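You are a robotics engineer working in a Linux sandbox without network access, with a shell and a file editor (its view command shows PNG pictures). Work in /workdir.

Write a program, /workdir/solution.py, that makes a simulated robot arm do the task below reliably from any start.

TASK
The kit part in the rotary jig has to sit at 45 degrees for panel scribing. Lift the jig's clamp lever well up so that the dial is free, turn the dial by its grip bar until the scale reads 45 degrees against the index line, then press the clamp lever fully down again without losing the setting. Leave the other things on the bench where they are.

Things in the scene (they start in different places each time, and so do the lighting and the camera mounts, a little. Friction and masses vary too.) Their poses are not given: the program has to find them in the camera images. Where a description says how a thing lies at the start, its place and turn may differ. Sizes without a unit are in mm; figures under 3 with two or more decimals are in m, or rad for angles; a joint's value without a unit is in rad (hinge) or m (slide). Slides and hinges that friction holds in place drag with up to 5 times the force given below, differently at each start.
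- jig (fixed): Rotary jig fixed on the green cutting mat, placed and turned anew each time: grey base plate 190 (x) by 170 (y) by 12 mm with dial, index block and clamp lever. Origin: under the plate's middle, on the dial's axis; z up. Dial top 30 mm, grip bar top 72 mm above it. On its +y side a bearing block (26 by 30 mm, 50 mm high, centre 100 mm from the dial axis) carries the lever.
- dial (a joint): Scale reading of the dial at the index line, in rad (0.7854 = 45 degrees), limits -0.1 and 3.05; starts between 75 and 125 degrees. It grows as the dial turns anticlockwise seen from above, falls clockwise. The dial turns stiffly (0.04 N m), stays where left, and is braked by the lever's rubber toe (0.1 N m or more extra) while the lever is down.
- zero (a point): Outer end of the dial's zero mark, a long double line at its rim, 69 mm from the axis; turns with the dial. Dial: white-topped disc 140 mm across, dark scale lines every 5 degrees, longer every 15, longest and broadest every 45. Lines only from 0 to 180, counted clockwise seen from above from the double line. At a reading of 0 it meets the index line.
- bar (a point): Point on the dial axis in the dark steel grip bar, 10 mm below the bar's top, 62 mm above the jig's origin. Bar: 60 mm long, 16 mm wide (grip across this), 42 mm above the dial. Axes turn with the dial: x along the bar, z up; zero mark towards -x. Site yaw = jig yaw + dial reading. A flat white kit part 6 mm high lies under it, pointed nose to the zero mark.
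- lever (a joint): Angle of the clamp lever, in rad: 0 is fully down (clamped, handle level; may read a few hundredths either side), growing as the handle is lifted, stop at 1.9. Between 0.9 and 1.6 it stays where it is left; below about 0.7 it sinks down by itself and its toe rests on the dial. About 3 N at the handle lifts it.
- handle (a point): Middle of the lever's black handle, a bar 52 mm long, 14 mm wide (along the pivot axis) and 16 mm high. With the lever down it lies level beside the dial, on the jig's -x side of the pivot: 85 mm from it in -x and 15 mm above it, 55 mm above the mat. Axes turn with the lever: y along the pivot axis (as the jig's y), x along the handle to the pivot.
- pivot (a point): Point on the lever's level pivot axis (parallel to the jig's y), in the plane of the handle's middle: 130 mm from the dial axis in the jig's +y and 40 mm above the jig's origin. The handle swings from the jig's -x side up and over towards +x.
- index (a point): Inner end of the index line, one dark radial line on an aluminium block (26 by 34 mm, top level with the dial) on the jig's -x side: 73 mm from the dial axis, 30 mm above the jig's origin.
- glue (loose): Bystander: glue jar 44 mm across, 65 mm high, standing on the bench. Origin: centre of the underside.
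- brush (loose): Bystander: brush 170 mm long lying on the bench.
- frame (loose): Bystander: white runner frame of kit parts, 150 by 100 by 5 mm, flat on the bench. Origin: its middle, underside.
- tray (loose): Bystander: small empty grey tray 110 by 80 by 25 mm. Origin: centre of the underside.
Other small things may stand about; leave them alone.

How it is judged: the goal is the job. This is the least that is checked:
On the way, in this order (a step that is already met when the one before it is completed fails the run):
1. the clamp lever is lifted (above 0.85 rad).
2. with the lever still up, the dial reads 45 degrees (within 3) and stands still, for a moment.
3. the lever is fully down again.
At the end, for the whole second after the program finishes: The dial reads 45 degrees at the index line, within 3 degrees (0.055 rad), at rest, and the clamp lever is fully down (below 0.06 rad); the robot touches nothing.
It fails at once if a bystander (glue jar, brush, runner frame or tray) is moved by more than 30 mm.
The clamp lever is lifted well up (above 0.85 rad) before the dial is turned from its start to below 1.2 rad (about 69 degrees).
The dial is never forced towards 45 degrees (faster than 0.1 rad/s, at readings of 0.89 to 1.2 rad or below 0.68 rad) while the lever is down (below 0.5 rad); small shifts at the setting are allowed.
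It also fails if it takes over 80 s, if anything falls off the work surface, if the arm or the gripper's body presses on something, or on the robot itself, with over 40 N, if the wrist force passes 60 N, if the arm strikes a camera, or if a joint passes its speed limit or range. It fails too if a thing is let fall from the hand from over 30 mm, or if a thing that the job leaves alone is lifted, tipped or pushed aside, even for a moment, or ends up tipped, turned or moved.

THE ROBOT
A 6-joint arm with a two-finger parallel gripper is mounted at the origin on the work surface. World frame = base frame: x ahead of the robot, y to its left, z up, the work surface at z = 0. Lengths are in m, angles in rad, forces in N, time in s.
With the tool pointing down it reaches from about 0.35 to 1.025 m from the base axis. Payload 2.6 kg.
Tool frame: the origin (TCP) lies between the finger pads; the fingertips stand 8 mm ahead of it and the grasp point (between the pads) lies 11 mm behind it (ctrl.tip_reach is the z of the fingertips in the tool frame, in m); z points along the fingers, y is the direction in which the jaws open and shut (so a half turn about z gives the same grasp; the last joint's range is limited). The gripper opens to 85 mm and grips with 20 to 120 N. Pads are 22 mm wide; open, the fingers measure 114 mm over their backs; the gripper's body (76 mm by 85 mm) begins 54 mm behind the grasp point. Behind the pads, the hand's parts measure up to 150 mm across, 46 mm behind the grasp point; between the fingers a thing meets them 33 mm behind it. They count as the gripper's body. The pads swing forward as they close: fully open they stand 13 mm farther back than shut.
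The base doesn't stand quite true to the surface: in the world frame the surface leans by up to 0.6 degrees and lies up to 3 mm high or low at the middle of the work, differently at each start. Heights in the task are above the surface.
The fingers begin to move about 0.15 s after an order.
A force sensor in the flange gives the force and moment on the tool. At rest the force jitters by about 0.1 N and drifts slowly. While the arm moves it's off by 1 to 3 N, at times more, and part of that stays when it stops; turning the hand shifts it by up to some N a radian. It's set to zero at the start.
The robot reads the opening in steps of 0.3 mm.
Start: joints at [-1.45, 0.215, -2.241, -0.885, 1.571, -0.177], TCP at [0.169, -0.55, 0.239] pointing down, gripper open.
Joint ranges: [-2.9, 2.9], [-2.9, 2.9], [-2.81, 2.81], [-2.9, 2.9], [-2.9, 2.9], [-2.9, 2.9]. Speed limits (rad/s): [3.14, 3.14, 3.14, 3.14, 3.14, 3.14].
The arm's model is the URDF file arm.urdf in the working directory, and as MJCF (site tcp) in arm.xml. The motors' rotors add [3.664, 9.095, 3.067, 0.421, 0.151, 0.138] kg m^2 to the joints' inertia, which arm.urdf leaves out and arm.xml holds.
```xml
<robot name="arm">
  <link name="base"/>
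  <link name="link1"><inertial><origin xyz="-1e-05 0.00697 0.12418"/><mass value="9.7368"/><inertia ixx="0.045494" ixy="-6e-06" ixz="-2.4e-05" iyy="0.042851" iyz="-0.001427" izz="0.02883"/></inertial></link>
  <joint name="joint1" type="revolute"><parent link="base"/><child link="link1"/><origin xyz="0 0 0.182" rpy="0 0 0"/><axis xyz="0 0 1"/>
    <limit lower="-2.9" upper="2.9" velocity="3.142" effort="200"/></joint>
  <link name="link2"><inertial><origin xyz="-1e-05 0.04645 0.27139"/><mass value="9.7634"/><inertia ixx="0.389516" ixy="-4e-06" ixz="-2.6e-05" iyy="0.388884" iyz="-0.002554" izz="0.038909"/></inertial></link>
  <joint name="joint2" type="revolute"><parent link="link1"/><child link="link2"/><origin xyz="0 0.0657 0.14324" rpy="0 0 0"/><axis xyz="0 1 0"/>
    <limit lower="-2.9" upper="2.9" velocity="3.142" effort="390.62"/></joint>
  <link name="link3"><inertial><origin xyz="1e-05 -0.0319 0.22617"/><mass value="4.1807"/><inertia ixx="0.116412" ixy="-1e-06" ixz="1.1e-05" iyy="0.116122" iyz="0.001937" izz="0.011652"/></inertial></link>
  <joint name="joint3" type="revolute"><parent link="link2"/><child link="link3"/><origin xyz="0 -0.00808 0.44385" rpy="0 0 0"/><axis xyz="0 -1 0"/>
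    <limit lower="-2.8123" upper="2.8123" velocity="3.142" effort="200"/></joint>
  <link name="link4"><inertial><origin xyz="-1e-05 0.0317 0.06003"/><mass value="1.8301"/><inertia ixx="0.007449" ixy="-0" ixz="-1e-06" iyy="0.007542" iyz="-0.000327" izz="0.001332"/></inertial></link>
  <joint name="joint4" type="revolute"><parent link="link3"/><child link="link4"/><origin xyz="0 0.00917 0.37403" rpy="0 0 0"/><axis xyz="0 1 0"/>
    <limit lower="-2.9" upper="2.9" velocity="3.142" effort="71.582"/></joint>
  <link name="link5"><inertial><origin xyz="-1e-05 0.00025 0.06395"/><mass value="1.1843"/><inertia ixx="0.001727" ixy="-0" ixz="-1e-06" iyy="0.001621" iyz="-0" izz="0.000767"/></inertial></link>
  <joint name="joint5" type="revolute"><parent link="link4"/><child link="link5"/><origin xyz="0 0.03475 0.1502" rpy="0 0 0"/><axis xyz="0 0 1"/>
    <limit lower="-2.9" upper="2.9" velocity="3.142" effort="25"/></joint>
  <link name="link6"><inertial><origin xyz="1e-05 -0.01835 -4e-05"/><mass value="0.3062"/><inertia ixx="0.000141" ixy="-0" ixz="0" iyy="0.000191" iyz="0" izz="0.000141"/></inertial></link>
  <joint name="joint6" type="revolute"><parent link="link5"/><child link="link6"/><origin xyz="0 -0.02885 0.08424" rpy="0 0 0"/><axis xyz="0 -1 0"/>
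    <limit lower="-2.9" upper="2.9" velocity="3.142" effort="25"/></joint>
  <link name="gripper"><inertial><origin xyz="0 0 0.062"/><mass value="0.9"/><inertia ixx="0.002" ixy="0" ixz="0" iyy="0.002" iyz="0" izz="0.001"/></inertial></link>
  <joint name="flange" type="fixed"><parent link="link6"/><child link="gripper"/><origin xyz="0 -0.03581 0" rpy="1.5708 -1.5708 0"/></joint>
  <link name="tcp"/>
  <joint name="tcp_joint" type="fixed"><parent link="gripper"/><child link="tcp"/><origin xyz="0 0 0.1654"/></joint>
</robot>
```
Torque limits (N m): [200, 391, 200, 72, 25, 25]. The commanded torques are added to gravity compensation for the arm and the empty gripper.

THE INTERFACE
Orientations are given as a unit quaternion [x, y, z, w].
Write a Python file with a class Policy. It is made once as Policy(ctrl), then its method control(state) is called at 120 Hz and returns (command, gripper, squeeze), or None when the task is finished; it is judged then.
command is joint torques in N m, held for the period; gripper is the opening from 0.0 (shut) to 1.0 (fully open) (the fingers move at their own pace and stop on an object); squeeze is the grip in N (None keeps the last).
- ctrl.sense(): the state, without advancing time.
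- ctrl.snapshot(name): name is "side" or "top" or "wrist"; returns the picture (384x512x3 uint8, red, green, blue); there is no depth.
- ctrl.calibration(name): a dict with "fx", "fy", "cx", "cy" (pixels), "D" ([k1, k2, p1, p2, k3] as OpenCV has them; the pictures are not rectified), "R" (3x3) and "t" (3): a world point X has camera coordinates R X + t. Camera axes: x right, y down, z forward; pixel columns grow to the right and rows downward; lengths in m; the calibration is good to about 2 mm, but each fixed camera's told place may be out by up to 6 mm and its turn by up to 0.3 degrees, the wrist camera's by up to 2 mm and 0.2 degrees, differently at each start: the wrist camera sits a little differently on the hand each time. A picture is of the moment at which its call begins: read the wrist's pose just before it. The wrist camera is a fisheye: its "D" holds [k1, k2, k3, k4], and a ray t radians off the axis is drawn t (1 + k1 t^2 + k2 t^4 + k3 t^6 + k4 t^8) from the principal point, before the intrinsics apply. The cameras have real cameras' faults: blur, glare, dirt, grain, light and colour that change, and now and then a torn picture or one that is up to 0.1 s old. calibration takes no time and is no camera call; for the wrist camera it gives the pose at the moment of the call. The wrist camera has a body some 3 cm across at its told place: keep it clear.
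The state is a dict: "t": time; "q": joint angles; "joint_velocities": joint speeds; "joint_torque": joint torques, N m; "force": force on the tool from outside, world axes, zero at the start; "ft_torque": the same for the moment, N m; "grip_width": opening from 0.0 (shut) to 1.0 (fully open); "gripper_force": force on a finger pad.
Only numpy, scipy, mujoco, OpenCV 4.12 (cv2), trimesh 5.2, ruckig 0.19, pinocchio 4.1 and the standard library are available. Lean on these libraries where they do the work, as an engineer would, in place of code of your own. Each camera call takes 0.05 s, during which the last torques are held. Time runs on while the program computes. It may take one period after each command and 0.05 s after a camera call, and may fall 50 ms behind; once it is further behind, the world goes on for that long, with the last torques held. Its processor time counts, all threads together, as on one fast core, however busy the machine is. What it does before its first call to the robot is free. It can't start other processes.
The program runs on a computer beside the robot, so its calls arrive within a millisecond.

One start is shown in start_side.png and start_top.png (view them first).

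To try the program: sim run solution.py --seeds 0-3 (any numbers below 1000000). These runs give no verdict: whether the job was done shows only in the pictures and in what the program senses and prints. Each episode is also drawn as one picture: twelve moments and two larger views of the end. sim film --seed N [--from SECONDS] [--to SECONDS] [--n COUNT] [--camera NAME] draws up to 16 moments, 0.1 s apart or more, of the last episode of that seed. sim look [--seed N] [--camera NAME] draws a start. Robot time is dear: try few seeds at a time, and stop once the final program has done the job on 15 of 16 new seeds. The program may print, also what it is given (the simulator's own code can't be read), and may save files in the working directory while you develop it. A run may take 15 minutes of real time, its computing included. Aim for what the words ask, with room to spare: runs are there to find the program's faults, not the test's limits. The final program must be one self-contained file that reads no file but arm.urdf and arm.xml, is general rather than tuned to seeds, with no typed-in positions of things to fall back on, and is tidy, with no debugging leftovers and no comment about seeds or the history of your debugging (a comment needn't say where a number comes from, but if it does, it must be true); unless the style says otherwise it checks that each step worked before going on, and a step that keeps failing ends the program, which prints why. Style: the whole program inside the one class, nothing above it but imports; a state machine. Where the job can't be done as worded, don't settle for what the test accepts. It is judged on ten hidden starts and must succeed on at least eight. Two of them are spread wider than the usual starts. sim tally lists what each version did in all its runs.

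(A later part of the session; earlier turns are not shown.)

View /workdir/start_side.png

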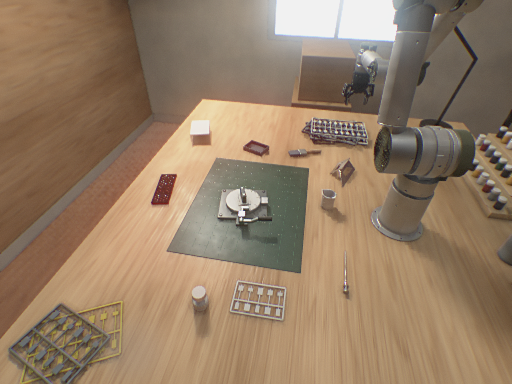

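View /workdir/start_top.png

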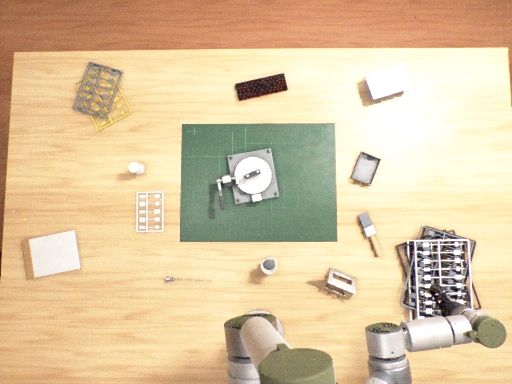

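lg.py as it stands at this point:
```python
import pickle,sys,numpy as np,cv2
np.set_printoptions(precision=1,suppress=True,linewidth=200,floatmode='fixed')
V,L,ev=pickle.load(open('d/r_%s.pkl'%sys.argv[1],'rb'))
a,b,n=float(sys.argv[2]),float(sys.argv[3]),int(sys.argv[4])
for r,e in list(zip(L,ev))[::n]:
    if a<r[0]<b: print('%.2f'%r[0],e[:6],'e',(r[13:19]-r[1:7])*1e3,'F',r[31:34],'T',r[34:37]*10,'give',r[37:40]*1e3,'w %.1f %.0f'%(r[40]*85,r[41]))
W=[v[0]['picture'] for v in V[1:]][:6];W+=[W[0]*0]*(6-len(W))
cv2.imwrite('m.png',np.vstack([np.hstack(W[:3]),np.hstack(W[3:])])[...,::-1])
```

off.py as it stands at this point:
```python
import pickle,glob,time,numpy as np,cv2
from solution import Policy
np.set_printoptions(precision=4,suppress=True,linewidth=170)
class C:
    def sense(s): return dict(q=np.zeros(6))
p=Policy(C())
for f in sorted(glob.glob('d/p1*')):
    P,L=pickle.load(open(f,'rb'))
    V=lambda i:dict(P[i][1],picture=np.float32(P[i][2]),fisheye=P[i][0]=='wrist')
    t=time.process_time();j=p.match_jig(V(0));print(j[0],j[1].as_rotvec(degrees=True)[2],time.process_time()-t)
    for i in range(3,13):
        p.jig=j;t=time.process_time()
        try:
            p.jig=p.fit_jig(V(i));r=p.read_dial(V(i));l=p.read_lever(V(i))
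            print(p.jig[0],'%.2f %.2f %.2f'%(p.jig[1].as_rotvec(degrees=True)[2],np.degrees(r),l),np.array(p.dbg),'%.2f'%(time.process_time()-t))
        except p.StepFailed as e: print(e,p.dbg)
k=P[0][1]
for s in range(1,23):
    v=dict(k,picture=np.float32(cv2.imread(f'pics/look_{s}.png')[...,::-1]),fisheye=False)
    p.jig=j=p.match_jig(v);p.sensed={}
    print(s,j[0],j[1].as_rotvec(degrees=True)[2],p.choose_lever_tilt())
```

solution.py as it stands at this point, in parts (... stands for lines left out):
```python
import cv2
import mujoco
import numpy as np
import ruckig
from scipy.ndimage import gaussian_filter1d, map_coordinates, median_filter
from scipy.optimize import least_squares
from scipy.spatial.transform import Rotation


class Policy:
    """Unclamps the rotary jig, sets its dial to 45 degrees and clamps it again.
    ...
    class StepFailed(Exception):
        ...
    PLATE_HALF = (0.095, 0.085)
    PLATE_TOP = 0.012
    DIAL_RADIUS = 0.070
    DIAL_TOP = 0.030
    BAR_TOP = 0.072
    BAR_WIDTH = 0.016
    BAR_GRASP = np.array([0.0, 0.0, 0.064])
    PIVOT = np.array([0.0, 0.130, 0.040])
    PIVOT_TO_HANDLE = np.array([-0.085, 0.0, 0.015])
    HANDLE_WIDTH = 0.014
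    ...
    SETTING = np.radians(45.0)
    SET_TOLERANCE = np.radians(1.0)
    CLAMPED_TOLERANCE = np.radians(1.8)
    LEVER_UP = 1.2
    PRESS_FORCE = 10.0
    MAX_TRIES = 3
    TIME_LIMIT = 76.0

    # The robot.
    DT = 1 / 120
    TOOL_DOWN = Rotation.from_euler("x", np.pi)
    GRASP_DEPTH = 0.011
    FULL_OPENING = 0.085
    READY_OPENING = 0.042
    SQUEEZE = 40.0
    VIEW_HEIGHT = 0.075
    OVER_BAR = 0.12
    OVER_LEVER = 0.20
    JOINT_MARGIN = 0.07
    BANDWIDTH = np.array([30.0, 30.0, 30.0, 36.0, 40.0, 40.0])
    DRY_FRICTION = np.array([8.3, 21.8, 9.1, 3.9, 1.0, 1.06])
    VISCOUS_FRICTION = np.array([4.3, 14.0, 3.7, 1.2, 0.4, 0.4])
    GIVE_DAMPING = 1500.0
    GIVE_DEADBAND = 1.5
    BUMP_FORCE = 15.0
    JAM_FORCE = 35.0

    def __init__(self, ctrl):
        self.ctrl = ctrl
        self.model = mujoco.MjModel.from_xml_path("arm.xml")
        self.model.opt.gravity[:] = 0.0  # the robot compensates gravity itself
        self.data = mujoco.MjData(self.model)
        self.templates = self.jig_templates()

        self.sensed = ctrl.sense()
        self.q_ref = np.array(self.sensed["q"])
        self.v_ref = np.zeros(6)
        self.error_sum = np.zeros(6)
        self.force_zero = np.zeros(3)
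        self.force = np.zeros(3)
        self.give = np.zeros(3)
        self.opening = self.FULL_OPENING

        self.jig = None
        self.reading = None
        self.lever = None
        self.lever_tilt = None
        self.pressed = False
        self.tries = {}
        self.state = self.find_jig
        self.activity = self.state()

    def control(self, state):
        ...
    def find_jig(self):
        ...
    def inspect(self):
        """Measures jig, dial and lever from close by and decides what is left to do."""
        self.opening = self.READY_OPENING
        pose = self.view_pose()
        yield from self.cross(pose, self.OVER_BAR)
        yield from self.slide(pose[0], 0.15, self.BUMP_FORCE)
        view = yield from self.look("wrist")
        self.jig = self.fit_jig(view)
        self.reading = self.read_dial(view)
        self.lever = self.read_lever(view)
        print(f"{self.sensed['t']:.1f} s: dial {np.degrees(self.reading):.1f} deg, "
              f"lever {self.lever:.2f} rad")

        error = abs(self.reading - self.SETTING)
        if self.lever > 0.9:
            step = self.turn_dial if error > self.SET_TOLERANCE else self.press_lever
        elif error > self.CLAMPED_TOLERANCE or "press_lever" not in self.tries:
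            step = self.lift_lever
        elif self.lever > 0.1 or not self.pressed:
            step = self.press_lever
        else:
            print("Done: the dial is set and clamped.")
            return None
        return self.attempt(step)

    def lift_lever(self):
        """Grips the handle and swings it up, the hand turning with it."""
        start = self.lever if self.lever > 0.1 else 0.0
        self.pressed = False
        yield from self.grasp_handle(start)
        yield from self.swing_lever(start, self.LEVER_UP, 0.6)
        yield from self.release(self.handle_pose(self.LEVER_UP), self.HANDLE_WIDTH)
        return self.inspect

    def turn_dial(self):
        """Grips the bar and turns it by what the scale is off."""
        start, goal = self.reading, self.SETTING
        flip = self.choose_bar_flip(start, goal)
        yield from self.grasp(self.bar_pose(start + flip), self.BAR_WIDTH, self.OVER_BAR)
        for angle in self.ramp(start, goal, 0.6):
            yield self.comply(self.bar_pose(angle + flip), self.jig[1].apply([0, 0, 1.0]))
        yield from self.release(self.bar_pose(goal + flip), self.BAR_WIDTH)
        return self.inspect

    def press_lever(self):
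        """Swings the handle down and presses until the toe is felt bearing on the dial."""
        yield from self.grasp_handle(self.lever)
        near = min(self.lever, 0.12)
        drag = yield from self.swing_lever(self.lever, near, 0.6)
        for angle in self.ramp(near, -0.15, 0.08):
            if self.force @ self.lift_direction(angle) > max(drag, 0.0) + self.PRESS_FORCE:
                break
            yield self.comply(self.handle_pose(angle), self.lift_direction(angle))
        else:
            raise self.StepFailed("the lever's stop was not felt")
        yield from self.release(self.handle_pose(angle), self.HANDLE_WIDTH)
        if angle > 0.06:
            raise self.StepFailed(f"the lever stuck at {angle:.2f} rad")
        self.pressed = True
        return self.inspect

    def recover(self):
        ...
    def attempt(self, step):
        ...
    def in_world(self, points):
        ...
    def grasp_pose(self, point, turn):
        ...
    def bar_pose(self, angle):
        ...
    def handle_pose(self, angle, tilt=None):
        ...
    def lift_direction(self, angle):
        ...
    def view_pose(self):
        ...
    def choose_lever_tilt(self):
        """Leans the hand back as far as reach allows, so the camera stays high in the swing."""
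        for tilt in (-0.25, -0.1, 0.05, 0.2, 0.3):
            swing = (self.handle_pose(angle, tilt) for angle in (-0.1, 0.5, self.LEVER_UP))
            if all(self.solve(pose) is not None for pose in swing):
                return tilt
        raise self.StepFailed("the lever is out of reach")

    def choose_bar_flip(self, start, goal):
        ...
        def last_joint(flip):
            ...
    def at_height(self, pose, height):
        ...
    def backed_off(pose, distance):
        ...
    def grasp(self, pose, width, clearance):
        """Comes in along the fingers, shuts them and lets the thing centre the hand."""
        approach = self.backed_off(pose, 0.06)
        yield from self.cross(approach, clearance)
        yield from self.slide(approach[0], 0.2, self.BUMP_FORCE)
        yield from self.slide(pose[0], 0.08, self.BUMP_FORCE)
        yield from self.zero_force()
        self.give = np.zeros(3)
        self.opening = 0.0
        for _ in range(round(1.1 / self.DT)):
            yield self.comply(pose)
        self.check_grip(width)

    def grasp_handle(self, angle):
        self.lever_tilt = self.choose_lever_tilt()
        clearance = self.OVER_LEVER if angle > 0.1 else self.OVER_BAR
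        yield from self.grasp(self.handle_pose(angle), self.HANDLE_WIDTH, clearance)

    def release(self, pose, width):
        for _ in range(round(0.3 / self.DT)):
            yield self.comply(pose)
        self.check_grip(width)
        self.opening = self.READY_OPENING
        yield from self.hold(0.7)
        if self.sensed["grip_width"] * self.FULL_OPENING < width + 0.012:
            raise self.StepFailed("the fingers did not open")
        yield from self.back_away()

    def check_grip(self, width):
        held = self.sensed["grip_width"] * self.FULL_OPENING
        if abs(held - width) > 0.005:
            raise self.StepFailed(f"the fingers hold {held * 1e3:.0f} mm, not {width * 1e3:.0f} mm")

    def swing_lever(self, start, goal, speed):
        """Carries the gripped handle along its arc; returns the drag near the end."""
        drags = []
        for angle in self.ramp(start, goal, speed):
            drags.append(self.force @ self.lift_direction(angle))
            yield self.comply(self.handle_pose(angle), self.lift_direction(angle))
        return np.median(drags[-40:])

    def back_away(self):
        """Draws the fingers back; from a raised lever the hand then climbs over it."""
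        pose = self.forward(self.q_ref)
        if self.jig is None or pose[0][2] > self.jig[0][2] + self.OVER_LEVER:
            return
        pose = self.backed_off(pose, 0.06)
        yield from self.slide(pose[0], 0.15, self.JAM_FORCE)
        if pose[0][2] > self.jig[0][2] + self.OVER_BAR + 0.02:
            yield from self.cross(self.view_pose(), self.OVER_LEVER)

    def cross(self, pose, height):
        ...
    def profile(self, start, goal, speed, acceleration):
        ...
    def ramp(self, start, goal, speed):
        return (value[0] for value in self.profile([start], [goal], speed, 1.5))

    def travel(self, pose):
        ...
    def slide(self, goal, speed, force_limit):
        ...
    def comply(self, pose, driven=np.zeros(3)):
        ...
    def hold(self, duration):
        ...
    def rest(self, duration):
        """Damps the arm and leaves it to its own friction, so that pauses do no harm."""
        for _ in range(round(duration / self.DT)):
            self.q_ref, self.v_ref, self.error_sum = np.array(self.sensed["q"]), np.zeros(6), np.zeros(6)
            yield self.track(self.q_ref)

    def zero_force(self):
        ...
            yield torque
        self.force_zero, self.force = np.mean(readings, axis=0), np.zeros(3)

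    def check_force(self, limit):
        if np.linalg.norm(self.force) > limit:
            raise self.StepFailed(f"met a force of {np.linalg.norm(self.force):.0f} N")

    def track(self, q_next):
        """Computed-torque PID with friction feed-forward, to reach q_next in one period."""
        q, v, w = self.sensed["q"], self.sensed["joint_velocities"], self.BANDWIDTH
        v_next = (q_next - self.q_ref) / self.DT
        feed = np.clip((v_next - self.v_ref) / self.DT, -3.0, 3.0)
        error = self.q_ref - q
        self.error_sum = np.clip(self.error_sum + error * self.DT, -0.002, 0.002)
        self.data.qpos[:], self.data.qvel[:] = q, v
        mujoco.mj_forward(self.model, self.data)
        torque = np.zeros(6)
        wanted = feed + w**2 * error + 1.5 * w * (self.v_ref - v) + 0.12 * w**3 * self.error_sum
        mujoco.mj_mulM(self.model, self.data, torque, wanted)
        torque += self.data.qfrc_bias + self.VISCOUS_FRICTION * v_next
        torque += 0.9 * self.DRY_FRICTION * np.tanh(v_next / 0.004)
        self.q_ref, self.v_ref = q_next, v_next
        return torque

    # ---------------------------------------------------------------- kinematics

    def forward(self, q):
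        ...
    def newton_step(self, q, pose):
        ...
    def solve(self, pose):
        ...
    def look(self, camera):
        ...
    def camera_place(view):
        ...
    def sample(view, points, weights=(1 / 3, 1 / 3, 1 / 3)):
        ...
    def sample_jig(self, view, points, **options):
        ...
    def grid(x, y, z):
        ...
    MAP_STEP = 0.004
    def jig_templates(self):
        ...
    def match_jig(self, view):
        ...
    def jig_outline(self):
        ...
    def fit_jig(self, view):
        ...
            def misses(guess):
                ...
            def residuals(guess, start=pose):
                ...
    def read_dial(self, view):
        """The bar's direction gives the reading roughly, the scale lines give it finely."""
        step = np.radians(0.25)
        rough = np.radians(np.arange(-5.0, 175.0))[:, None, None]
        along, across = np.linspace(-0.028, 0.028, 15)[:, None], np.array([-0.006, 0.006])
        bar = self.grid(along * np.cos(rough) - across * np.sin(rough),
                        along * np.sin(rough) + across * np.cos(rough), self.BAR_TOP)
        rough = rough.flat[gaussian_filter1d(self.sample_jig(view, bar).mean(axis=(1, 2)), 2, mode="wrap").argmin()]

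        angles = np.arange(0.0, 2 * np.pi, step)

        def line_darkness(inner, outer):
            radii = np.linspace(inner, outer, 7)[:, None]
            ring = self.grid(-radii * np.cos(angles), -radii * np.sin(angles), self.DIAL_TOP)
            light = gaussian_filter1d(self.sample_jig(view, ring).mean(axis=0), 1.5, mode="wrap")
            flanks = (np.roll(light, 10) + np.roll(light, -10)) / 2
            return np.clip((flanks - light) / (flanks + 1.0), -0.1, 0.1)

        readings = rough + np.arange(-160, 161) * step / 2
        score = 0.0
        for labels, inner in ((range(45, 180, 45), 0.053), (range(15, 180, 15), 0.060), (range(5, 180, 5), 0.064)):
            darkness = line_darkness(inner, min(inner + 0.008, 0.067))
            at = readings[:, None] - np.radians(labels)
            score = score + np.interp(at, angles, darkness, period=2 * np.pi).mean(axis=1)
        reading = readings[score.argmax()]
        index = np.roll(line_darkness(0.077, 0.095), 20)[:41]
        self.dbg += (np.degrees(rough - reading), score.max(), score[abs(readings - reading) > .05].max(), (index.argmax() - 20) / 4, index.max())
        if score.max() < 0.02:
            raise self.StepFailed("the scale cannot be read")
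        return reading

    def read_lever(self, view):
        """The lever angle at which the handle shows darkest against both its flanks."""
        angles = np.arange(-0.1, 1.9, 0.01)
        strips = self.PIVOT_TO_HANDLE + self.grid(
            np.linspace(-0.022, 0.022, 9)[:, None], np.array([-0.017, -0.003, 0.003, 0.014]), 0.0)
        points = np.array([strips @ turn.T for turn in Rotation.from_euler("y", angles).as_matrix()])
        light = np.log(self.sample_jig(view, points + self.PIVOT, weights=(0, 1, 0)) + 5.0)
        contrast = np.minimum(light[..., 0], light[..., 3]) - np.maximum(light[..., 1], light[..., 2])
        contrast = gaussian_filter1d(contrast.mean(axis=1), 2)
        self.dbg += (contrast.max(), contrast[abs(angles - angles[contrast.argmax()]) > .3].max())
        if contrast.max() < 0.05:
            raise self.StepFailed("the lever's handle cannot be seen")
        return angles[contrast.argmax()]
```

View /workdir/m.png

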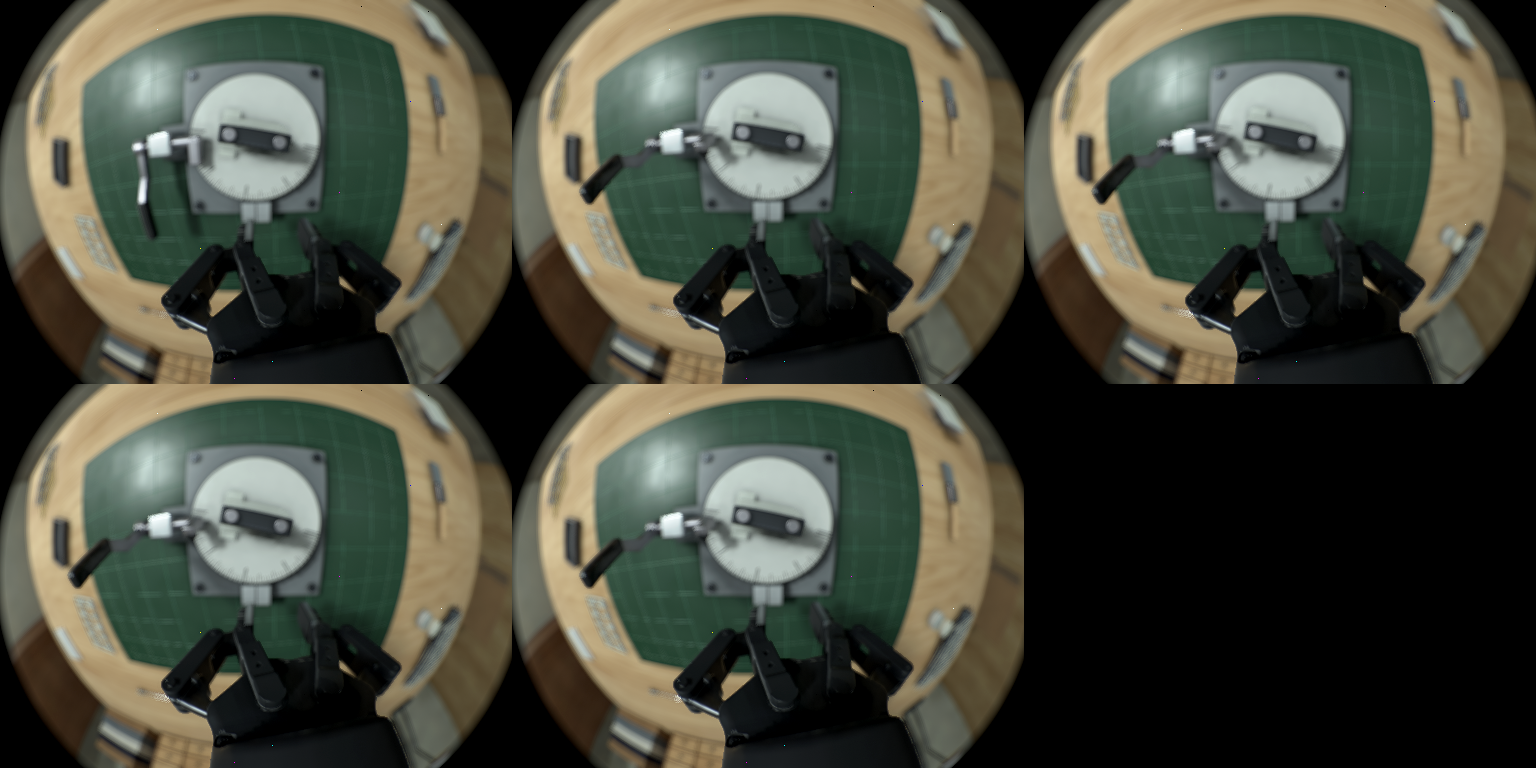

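```bash
cd /workdir; cat > pl.py <<'E'
import pickle,sys,numpy as np,cv2
V,L,ev=pickle.load(open('d/r_%s.pkl'%sys.argv[1],'rb'))
a,b=float(sys.argv[2]),float(sys.argv[3]);L=L[(L[:,0]>a)&(L[:,0]<b)]
rows=[('err mrad',(L[:,13:19]-L[:,1:7])*1e3),('v',L[:,7:13]),('verr',L[:,19:25]-L[:,7:13]),('tau',L[:,25:31]),('F',L[:,31:34]),('give',L[:,37:40]*1e3),('w,g',np.c_[L[:,40]*85,L[:,41]])]
C=[(0,0,255),(0,160,0),(255,0,0),(0,180,220),(200,0,200),(0,0,0)];im=np.full((170*len(rows),1600,3),255,np.uint8)
for i,(n,Y) in enumerate(rows):
    m=abs(Y).max()+1e-9
    for t in range(int(a)+1,int(b)+1): x=int((t-a)/(b-a)*1600);cv2.line(im,(x,i*170),(x,i*170+170),(225,)*3);cv2.putText(im,str(t),(x,1185),0,.4,0)
    cv2.line(im,(0,i*170+85),(1600,i*170+85),(200,)*3)
    for j in range(Y.shape[1]): cv2.polylines(im,[np.int32(np.c_[(L[:,0]-a)/(b-a)*1600,i*170+85-Y[:,j]/m*80])],0,C[j],1,16)
    cv2.putText(im,'%s %.3f'%(n,m),(5,i*170+15),0,.5,0)
cv2.imwrite('p.png',im)
E
python pl.py 518359 7 17
```

View /workdir/p.png

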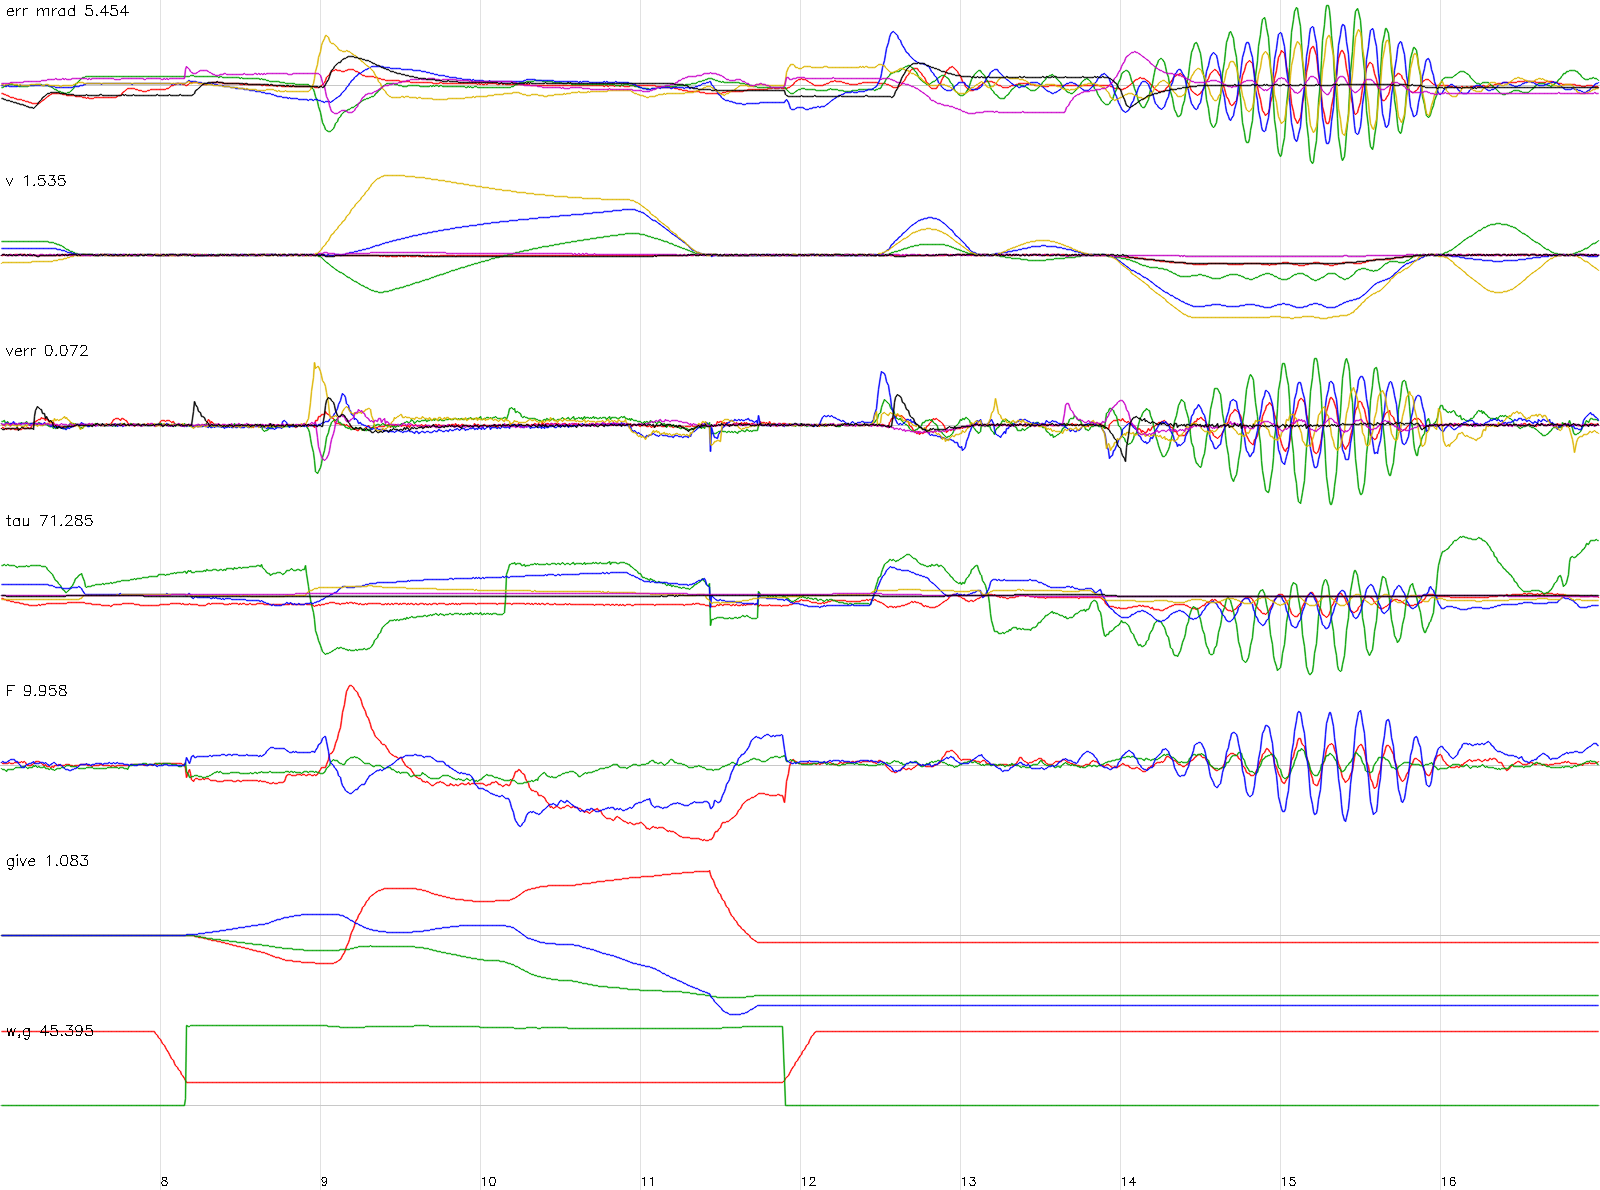

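```bash
cd /workdir; cat > idn.py <<'E'
import pickle,numpy as np,mujoco
np.set_printoptions(precision=3,suppress=True,linewidth=170)
V,L,ev=pickle.load(open('d/r_518359.pkl','rb'))
K=L[(L[:,0]>14.55)&(L[:,0]<15.4)];t=K[:,0]-15
def ph(y,w):
    A=np.c_[np.cos(w*t),-np.sin(w*t),t**0,t,t*t,t**3];c=np.linalg.lstsq(A,y,rcond=None);return c[0][0]+1j*c[0][1],c[1]
w=min(np.arange(25,40,.1),key=lambda w:ph(K[:,2],w)[1][0]);print(w)
q,v,u=ph(K[:,1:7],w)[0],ph(K[:,7:13],w)[0],ph(K[:,25:31],w)[0]
m=mujoco.MjModel.from_xml_path('arm.xml');d=mujoco.MjData(m);d.qpos[:]=K[:,1:7].mean(0);mujoco.mj_forward(m,d);M=np.zeros((6,6));mujoco.mj_fullM(m,d,M)
Ml=M-np.diag(m.dof_armature);th=v/(1j*w)
print('th/q',abs(th/q),np.angle(th/q));tl=-w*w*Ml@q
print('k',tl/(th-q));r=(tl-w*w*m.dof_armature*th+np.array([4.3,14,3.7,1.2,.4,.4])*v)/u;print('act',abs(r),np.angle(r)/w*1e3)
print(np.diag(M))
E
python idn.py
```

```text
30.900000000000084
th/q [0.311 0.394 0.317 0.148 0.291 3.435] [ 0.932  0.918  0.985 -0.462  1.196 -2.578]
k [3629.296+1224.543j 5677.724+2225.762j 3849.533+1178.74j  1451.291 +232.06j   461.293  +95.077j   17.85 -1059.976j]
act [1.005 1.001 1.036 0.959 1.019 7.554] [ -2.001  -2.501  -2.61   -2.965  -3.085 100.157]
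[ 6.675 13.034  4.636  0.575  0.169  0.139]
```

```bash
cd /workdir; cat >> idn.py <<'E'
from scipy.linalg import expm
k0=np.array([3600,5700,3850,1450,460,460.]);dt=1/120;I=np.eye(6);Z=I*0
def worst(w,z,ki,a,ks=1,c=.002):
    out=[]
    for t in (4,8.5,11.5,15,22):
        d.qpos[:]=L[L[:,0]>t][0,1:7];mujoco.mj_forward(m,d);mujoco.mj_fullM(m,d,M);B=np.diag(m.dof_armature);Ml=M-B+I*.003
        Kk=np.diag(k0*ks);D=Kk*c;Mi=np.linalg.inv(Ml);Bi=np.linalg.inv(B)
        A=np.block([[Z,Z,I,Z,Z],[Z,Z,Z,I,Z],[-Mi@Kk,Mi@Kk,-Mi@D,Mi@D,Z],[Bi@Kk,-Bi@Kk,Bi@D,-Bi@(D+np.diag([4.3,14,3.7,1.2,.4,.4])),Bi],[Z]*5]);E=expm(A*dt)
        W=np.diag(w);S=lambda i:np.eye(36)[6*i:6*i+6]
        off=S(5)+min(a*dt,1)*(S(0)-S(1)-S(5));est=S(1)+off
        u=-M@(W@W@est+z*W@S(3)+ki*W@W@W@S(4))
        F=np.vstack([E[:24,:24]@np.eye(36)[:24]+E[:24,24:]@u,S(4)+dt*est,off])
        s=np.log(np.linalg.eigvals(F)+0j+1e-12)/dt;s=s[(abs(s)<90)&(abs(s)>1e-3)];out.append((-s.real/abs(s)).min())
    return np.array(out)
for wb,ww in((30,38),(25,25),(20,30),(16,30),(14,30)):
  for z in (1.5,2):
    for a in (120,10,4):
        w=np.array([wb]*3+[ww]*3);print(wb,ww,z,a,worst(w,z,.12,a),worst(w,z,.12,a,c=.006).min().round(3))
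E
python idn.py | tail -30
```

```text
30 38 1.5 120 [-0.045 -0.044 -0.138 -0.115 -0.069] -0.093
30 38 1.5 10 [0.208 0.198 0.043 0.093 0.168] 0.08
30 38 1.5 4 [0.194 0.187 0.126 0.168 0.19 ] 0.165
30 38 2 120 [-0.024 -0.023 -0.103 -0.081 -0.042] -0.054
30 38 2 10 [0.171 0.174 0.073 0.109 0.152] 0.119
30 38 2 4 [0.183 0.179 0.133 0.151 0.176] 0.183
25 25 1.5 120 [ 0.053  0.047 -0.062 -0.026  0.022] -0.017
25 25 1.5 10 [0.182 0.171 0.12  0.201 0.179] 0.152
25 25 1.5 4 [0.174 0.164 0.208 0.192 0.171] 0.242
25 25 2 120 [ 0.047  0.043 -0.038 -0.01   0.025] 0.011
25 25 2 10 [0.188 0.187 0.135 0.179 0.185] 0.182
25 25 2 4 [0.181 0.18  0.186 0.194 0.179] 0.237
20 30 1.5 120 [0.132 0.13  0.045 0.071 0.112] 0.097
20 30 1.5 10 [0.157 0.147 0.216 0.186 0.155] 0.276
20 30 1.5 4 [0.152 0.143 0.21  0.18  0.15 ] 0.304
20 30 2 120 [0.103 0.103 0.042 0.06  0.091] 0.098
20 30 2 10 [0.171 0.166 0.218 0.186 0.168] 0.274
20 30 2 4 [0.166 0.162 0.212 0.181 0.164] 0.306
16 30 1.5 120 [0.133 0.13  0.164 0.152 0.133] 0.23
16 30 1.5 10 [0.139 0.13  0.206 0.172 0.138] 0.289
16 30 1.5 4 [0.136 0.127 0.201 0.168 0.135] 0.286
16 30 2 120 [0.141 0.138 0.125 0.135 0.14 ] 0.187
16 30 2 10 [0.153 0.147 0.208 0.173 0.151] 0.307
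16 30 2 4 [0.15  0.144 0.204 0.17  0.148] 0.303
14 30 1.5 120 [0.127 0.123 0.179 0.148 0.127] 0.282
14 30 1.5 10 [0.13  0.122 0.201 0.166 0.13 ] 0.28
14 30 1.5 4 [0.128 0.12  0.196 0.162 0.128] 0.278
14 30 2 120 [0.136 0.135 0.17  0.146 0.135] 0.24
14 30 2 10 [0.144 0.137 0.203 0.166 0.142] 0.296
14 30 2 4 [0.141 0.135 0.199 0.164 0.14 ] 0.293
```

```bash
cd /workdir; cat > ed.py <<'E'
s=open('solution.py').read()
def rep(a,b):
    global s
    assert s.count(a)==1,a
    s=s.replace(a,b)
def between(a,b,new):
    global s
    i=s.index(a);j=s.index(b,i) if b else len(s);s=s[:i]+new+s[j:]
def save(): open('solution.py','w').write(s); open('dev.py','w').write(s+open('devtail.py').read())
E
python - <<'E'
exec(open('ed.py').read())
rep("[30.0, 30.0, 30.0, 36.0, 40.0, 40.0])","[22.0, 22.0, 22.0, 32.0, 36.0, 36.0])\n    ANGLE_BLEND = 6.0")
rep("SQUEEZE = 40.0","SQUEEZE = 30.0")
rep("JAM_FORCE = 35.0","JAM_FORCE = 40.0")
rep("GIVE_DAMPING = 1500.0","GIVE_DAMPING = 1200.0")
rep("        self.v_ref = np.zeros(6)\n","        self.q_blend = self.q_ref.copy()\n        self.v_ref = np.zeros(6)\n")
between("    def track(self","        self.error_sum = np.clip",'''    def track(self, q_next):
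        """Computed-torque PID with friction feed-forward, to reach q_next in one period.

        The joints are springy and stiff feedback on the measured angles makes them ring, so
        quick changes of angle are taken from the joint speeds instead.
        """
        q, v, w = self.sensed["q"], self.sensed["joint_velocities"], self.BANDWIDTH
        self.q_blend = self.q_blend + v * self.DT / 2
        self.q_blend += self.ANGLE_BLEND * self.DT * (q - self.q_blend)
        error = self.q_ref - self.q_blend
        self.q_blend += v * self.DT / 2
        v_next = (q_next - self.q_ref) / self.DT
        feed = np.clip((v_next - self.v_ref) / self.DT, -3.0, 3.0)
''')
rep("1.5 * w * (self","1.7 * w * (self")
rep("""            self.q_ref, self.v_ref, self.error_sum = np.array(self.sensed["q"]), np.zeros(6), np.zeros(6)
""","""            self.q_ref = self.q_blend = np.array(self.sensed["q"])
            self.v_ref, self.error_sum = np.zeros(6), np.zeros(6)
""")
rep("(-0.25, -0.1, 0.05, 0.2, 0.3)","(-0.1, 0.0, 0.1, 0.2, 0.3)")
rep('''"""Leans the hand back as far as reach allows, so the camera stays high in the swing."""''','''"""The least forward lean that reaches the whole swing; it keeps the camera highest."""''')
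rep("""        self.opening = 0.0
        for _ in range(round(1.1 / self.DT)):
            yield self.comply(pose)
""","""        for self.opening in np.arange(width + 0.009, width - 0.003, -0.012 * self.DT):
            yield self.comply(pose)
        self.opening = 0.0
        for _ in range(round(0.4 / self.DT)):
            yield self.comply(pose)
""")
rep("shuts them and lets","shuts them slowly and lets")
rep("yield from self.hold(0.7)","yield from self.hold(0.45)")
rep("speed, 1.5))","speed, 1.0))")
rep("        self.lever = None\n","        self.lever = 0.0\n")
rep("        self.pressed = False\n        self.tries","        self.pressed = False\n        self.turned = False\n        self.turn_trim = 0.0\n        self.tries")
between("        error = abs(self.reading","    def turn_dial",'''        error = self.reading - self.SETTING
        if self.turned and abs(error) < np.radians(4):
            self.turn_trim -= error
        self.turned = False
        if self.lever > 0.9:
            step = self.turn_dial if abs(error) > self.SET_TOLERANCE else self.press_lever
        elif abs(error) > self.CLAMPED_TOLERANCE:
            step = self.lift_lever
        elif self.lever > 0.0 or not self.pressed:
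            step = self.press_lever
        else:
            print("Done: the dial is set and clamped.")
            return None
        return self.attempt(step)

    def lift_lever(self):
        """Grips the handle and swings it up, the hand turning with it."""
        self.pressed = False
        yield from self.grasp_handle()
        yield from self.swing_lever(self.LEVER_UP)
        yield from self.release(self.handle_pose(self.lever), self.HANDLE_WIDTH)
        return self.inspect

''')
between("        start, goal = self.reading","        near = min",'''        start, goal = self.reading + self.turn_trim, self.SETTING + self.turn_trim
        flip = self.choose_bar_flip(start, goal)
        yield from self.grasp(self.bar_pose(start + flip), self.BAR_WIDTH, self.OVER_BAR)
        for angle in self.ramp(start, goal, 0.7):
            yield self.comply(self.bar_pose(angle + flip))
        yield from self.release(self.bar_pose(goal + flip), self.BAR_WIDTH)
        self.turned = True
        return self.inspect

    def press_lever(self):
        """Swings the handle down and presses until the toe is felt bearing on the dial."""
        yield from self.grasp_handle()
''')
between("        near = min","            if self.force @",'''        drag = yield from self.swing_lever(min(self.lever, 0.1))
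        for angle in self.ramp(self.lever, -0.15, 0.08):
''')
rep("        self.pressed = True\n","        self.lever, self.pressed = 0.0, True\n")
between("    def grasp_handle","    def release",'''    def grasp_handle(self):
        self.lever_tilt = self.choose_lever_tilt()
        clearance = self.OVER_LEVER if self.lever > 0.15 else self.OVER_BAR
        yield from self.grasp(self.handle_pose(self.lever), self.HANDLE_WIDTH, clearance)

''')
between("    def swing_lever","    def back_away",'''    def swing_lever(self, goal):
        """Carries the gripped handle along its arc; returns the force along it near the end."""
        drags = []
        for self.lever in self.ramp(self.lever, goal, 0.6):
            direction = self.lift_direction(self.lever)
            drags.append(self.force @ direction)
            yield self.comply(self.handle_pose(self.lever), direction)
        return np.median(drags[-60:])

''')
between("        reading = readings[score","",'''        reading = readings[score.argmax()]
        if score.max() < 0.02:
            raise self.StepFailed("the scale cannot be read")

        near_index = np.arange(-8, 9)
        index = line_darkness(0.077, 0.095)[near_index]
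        index_angle = near_index[index.argmax()] * step if index.max() > 0.02 else 0.0
        self.dbg += (np.degrees(rough - reading), score.max(), score[abs(readings - reading) > .05].max(), np.degrees(index_angle), index.max())
        return reading - index_angle

    def read_lever(self, view):
        """The lever's angle: as it was left, unless the handle stands out better elsewhere."""
        angles = np.arange(-0.08, 1.9, 0.02)
        turns = Rotation.from_euler("y", angles)
        middles, axes = self.PIVOT + turns.apply(self.PIVOT_TO_HANDLE), turns.apply([1, 0, 0])
        eye = self.jig[1].inv().apply(self.camera_place(view) - self.jig[0])
        across = np.cross(axes, middles - eye)
        across /= np.linalg.norm(across, axis=1, keepdims=True)
        points = (middles[:, None, None]
                  + axes[:, None, None] * np.linspace(-0.02, 0.02, 9)[:, None, None]
                  + across[:, None, None] * np.array([-0.015, -0.003, 0.003, 0.015])[:, None])
        colours = np.log(np.stack([self.sample_jig(view, points, weights=w) for w in np.eye(3)], -1) + 10)
        on_handle = colours[:, :, 1:3].mean(axis=2, keepdims=True)
        contrast = np.linalg.norm(colours[:, :, [0, 3]] - on_handle, axis=-1).min(axis=2)
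        contrast = gaussian_filter1d(np.median(contrast, axis=1), 1)
        as_left = contrast[np.abs(angles - self.lever) < 0.09].max()
        self.dbg += (angles[contrast.argmax()], as_left, contrast[abs(angles - self.lever) > .3].max())
        if contrast.max() < 0.1:
            raise self.StepFailed("the lever's handle cannot be seen")
        return self.lever if as_left > 0.6 * contrast.max() else angles[contrast.argmax()]
''')
rep("flanks + 1.0), -0.1, 0.1)","flanks + 1.0), -0.15, 0.15)")
rep(", median_filter","")
save()
E
cat > off.py <<'E'
import pickle,glob,time,sys,numpy as np,cv2
from solution import Policy
np.set_printoptions(precision=3,suppress=True,linewidth=170)
class C:
    def sense(s): return dict(q=np.zeros(6))
p=Policy(C())
for f in sorted(glob.glob('d/r_*')):
    V,L,ev=pickle.load(open(f,'rb'));print(f);p.lever=0
    for v,j,t in V[1:]:
        if not v['fisheye']: continue
        v=dict(v,picture=np.float32(v['picture']));p.jig=j;t0=time.process_time()
        try:
            p.jig=p.fit_jig(v);r=p.read_dial(v);p.lever=l=p.read_lever(v)
            print(p.jig[0]*1e3,'%.2f %.2f %.2f'%(p.jig[1].as_rotvec(degrees=True)[2],np.degrees(r),l),np.array(getattr(p,'dbg',0)),'%.2f'%(time.process_time()-t0))
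        except p.StepFailed as e: print(e,getattr(p,'dbg',0))
E
python off.py; sim run dev.py --seeds 2-3
```

```text
d/r_518359.pkl
[621.049 -32.562   0.607] -3.99 78.75 0.00 [ 1.     0.844  0.75   0.073  0.049 -0.5    0.089 -0.02   1.34   0.193] 0.04
[621.079 -32.484   0.701] -4.03 78.50 1.20 [ 1.     0.938  0.75   0.076  0.062 -0.25   0.103  1.2    0.088  1.586] 0.03
[621.08  -32.454   0.721] -4.02 77.25 1.20 [ 1.     0.958  1.     0.083  0.051 -0.25   0.092  1.18   1.502  0.168] 0.03
[621.035 -32.512   0.727] -3.95 77.00 1.20 [ 1.     0.938  1.25   0.082  0.052 -0.25   0.091  1.18   1.519  0.18 ] 0.03
[621.06  -32.48    0.735] -4.01 77.25 1.20 [ 1.     0.958  1.     0.081  0.054 -0.25   0.104  1.2    1.561  0.173] 0.03
seed 2: ran (77.31 s, 0.37 s of it while the program computed)
  peaks (forces smoothed over 0.04 s; joint_speed as a share of its limit): {'wrist_N': 33.37, 'joint_speed': 0.39}
  printed:
    tag 005646
       jig [561.817 -25.773   0.694] -29.80 [ 0.957  0.969 -0.5    0.066  0.039  0.25   0.057 -0.02   0.571  0.123]
    4.5 s: dial 105.2 deg, lever 0.00 rad
       release t 12.0 give [-0.71  -0.735  1.882] F [-3.781  0.842 -2.527] w 13.4 lever angle 1.200 tilt -0.1
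       jig [561.822 -25.597   0.618] -29.88 [ 1.     0.958 -0.75   0.072  0.041  0.     0.065  1.2    1.348  0.158]
    18.5 s: dial 105.8 deg, lever 1.20 rad
       release t 26.8 give [2.601 0.279 1.615] F [ 0.49  -1.581 -2.168] w 15.5  tilt -0.1
       jig [561.787 -25.701   0.829] -29.87 [1.    0.969 2.    0.077 0.05  0.    0.075 1.18  0.705 0.203]
    30.8 s: dial 44.0 deg, lever 1.20 rad
       release t 36.3 give [ 0.512 -0.503 -0.043] F [-0.05  -1.984  0.333] w 15.5  tilt -0.1
       jig [561.782 -25.752   0.935] -29.83 [1.    0.969 2.25  0.075 0.045 0.    0.082 1.2   0.707 0.19 ]
    40.3 s: dial 44.8 deg, lever 1.20 rad
       release t 51.3 give [ 1.254 -0.426 -1.192] F [-1.379 -2.414 16.318] w 13.4 lever angle -0.044 tilt -0.1
       jig [561.786 -25.695   0.684] -29.88 [ 1.     0.948  7.     0.046  0.039  0.     0.069 -0.08   0.653  0.133]
    54.9 s: dial 39.0 deg, lever 0.00 rad
       release t 62.4 give [-0.502 -0.795  1.849] F [-5.131  1.772 -3.062] w 13.4 lever angle 1.200 tilt -0.1
       jig [561.795 -25.702   0.872] -29.79 [1.    0.958 1.75  0.077 0.048 0.    0.076 1.14  0.796 0.198]
    69.0 s: dial 44.2 deg, lever 1.20 rad
    Gave up: out of time in press_lever.
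seed 3: ran (46.7 s, 0.22 s of it while the program computed)
  peaks (forces smoothed over 0.04 s; joint_speed as a share of its limit): {'wrist_N': 14.49, 'joint_speed': 0.46}
  printed:
    tag 518359
       jig [621.058 -32.541   0.654] -3.98 [ 1.     0.802  0.75   0.07   0.046 -0.5    0.088 -0.04   1.293  0.174]
    4.3 s: dial 78.7 deg, lever 0.00 rad
       release t 11.7 give [ 1.18  -0.915 -0.51 ] F [-7.397 -1.926 -6.024] w 13.4 lever angle 1.200 tilt -0.1
       jig [621.015 -32.517   0.678] -4.03 [ 1.     0.917  0.75   0.075  0.064 -0.25   0.095  1.2    1.577  0.184]
    18.3 s: dial 78.5 deg, lever 1.20 rad
       release t 25.5 give [-2.258  0.179 -1.201] F [ 1.824 -1.084  1.624] w 15.5  tilt -0.1
       jig [620.991 -32.503   0.669] -4.00 [ 1.     0.927  2.     0.087  0.061 -0.25   0.087  1.2    1.661  0.192]
    29.5 s: dial 44.2 deg, lever 1.20 rad
       release t 41.1 give [-0.927 -0.474  0.621] F [-2.651 -1.461 12.526] w 13.4 lever angle -0.078 tilt -0.1
       jig [621.052 -32.55    0.707] -3.97 [ 1.     0.802  2.25   0.056  0.051 -0.25   0.092 -0.08   1.384  0.182]
    45.3 s: dial 44.0 deg, lever 0.00 rad
    Done: the dial is set and clamped.
seed 2 drawn, picture: /workdir/pics/film_8_2.png
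seed 3 drawn, picture: /workdir/pics/film_8_3.png
2 run
```

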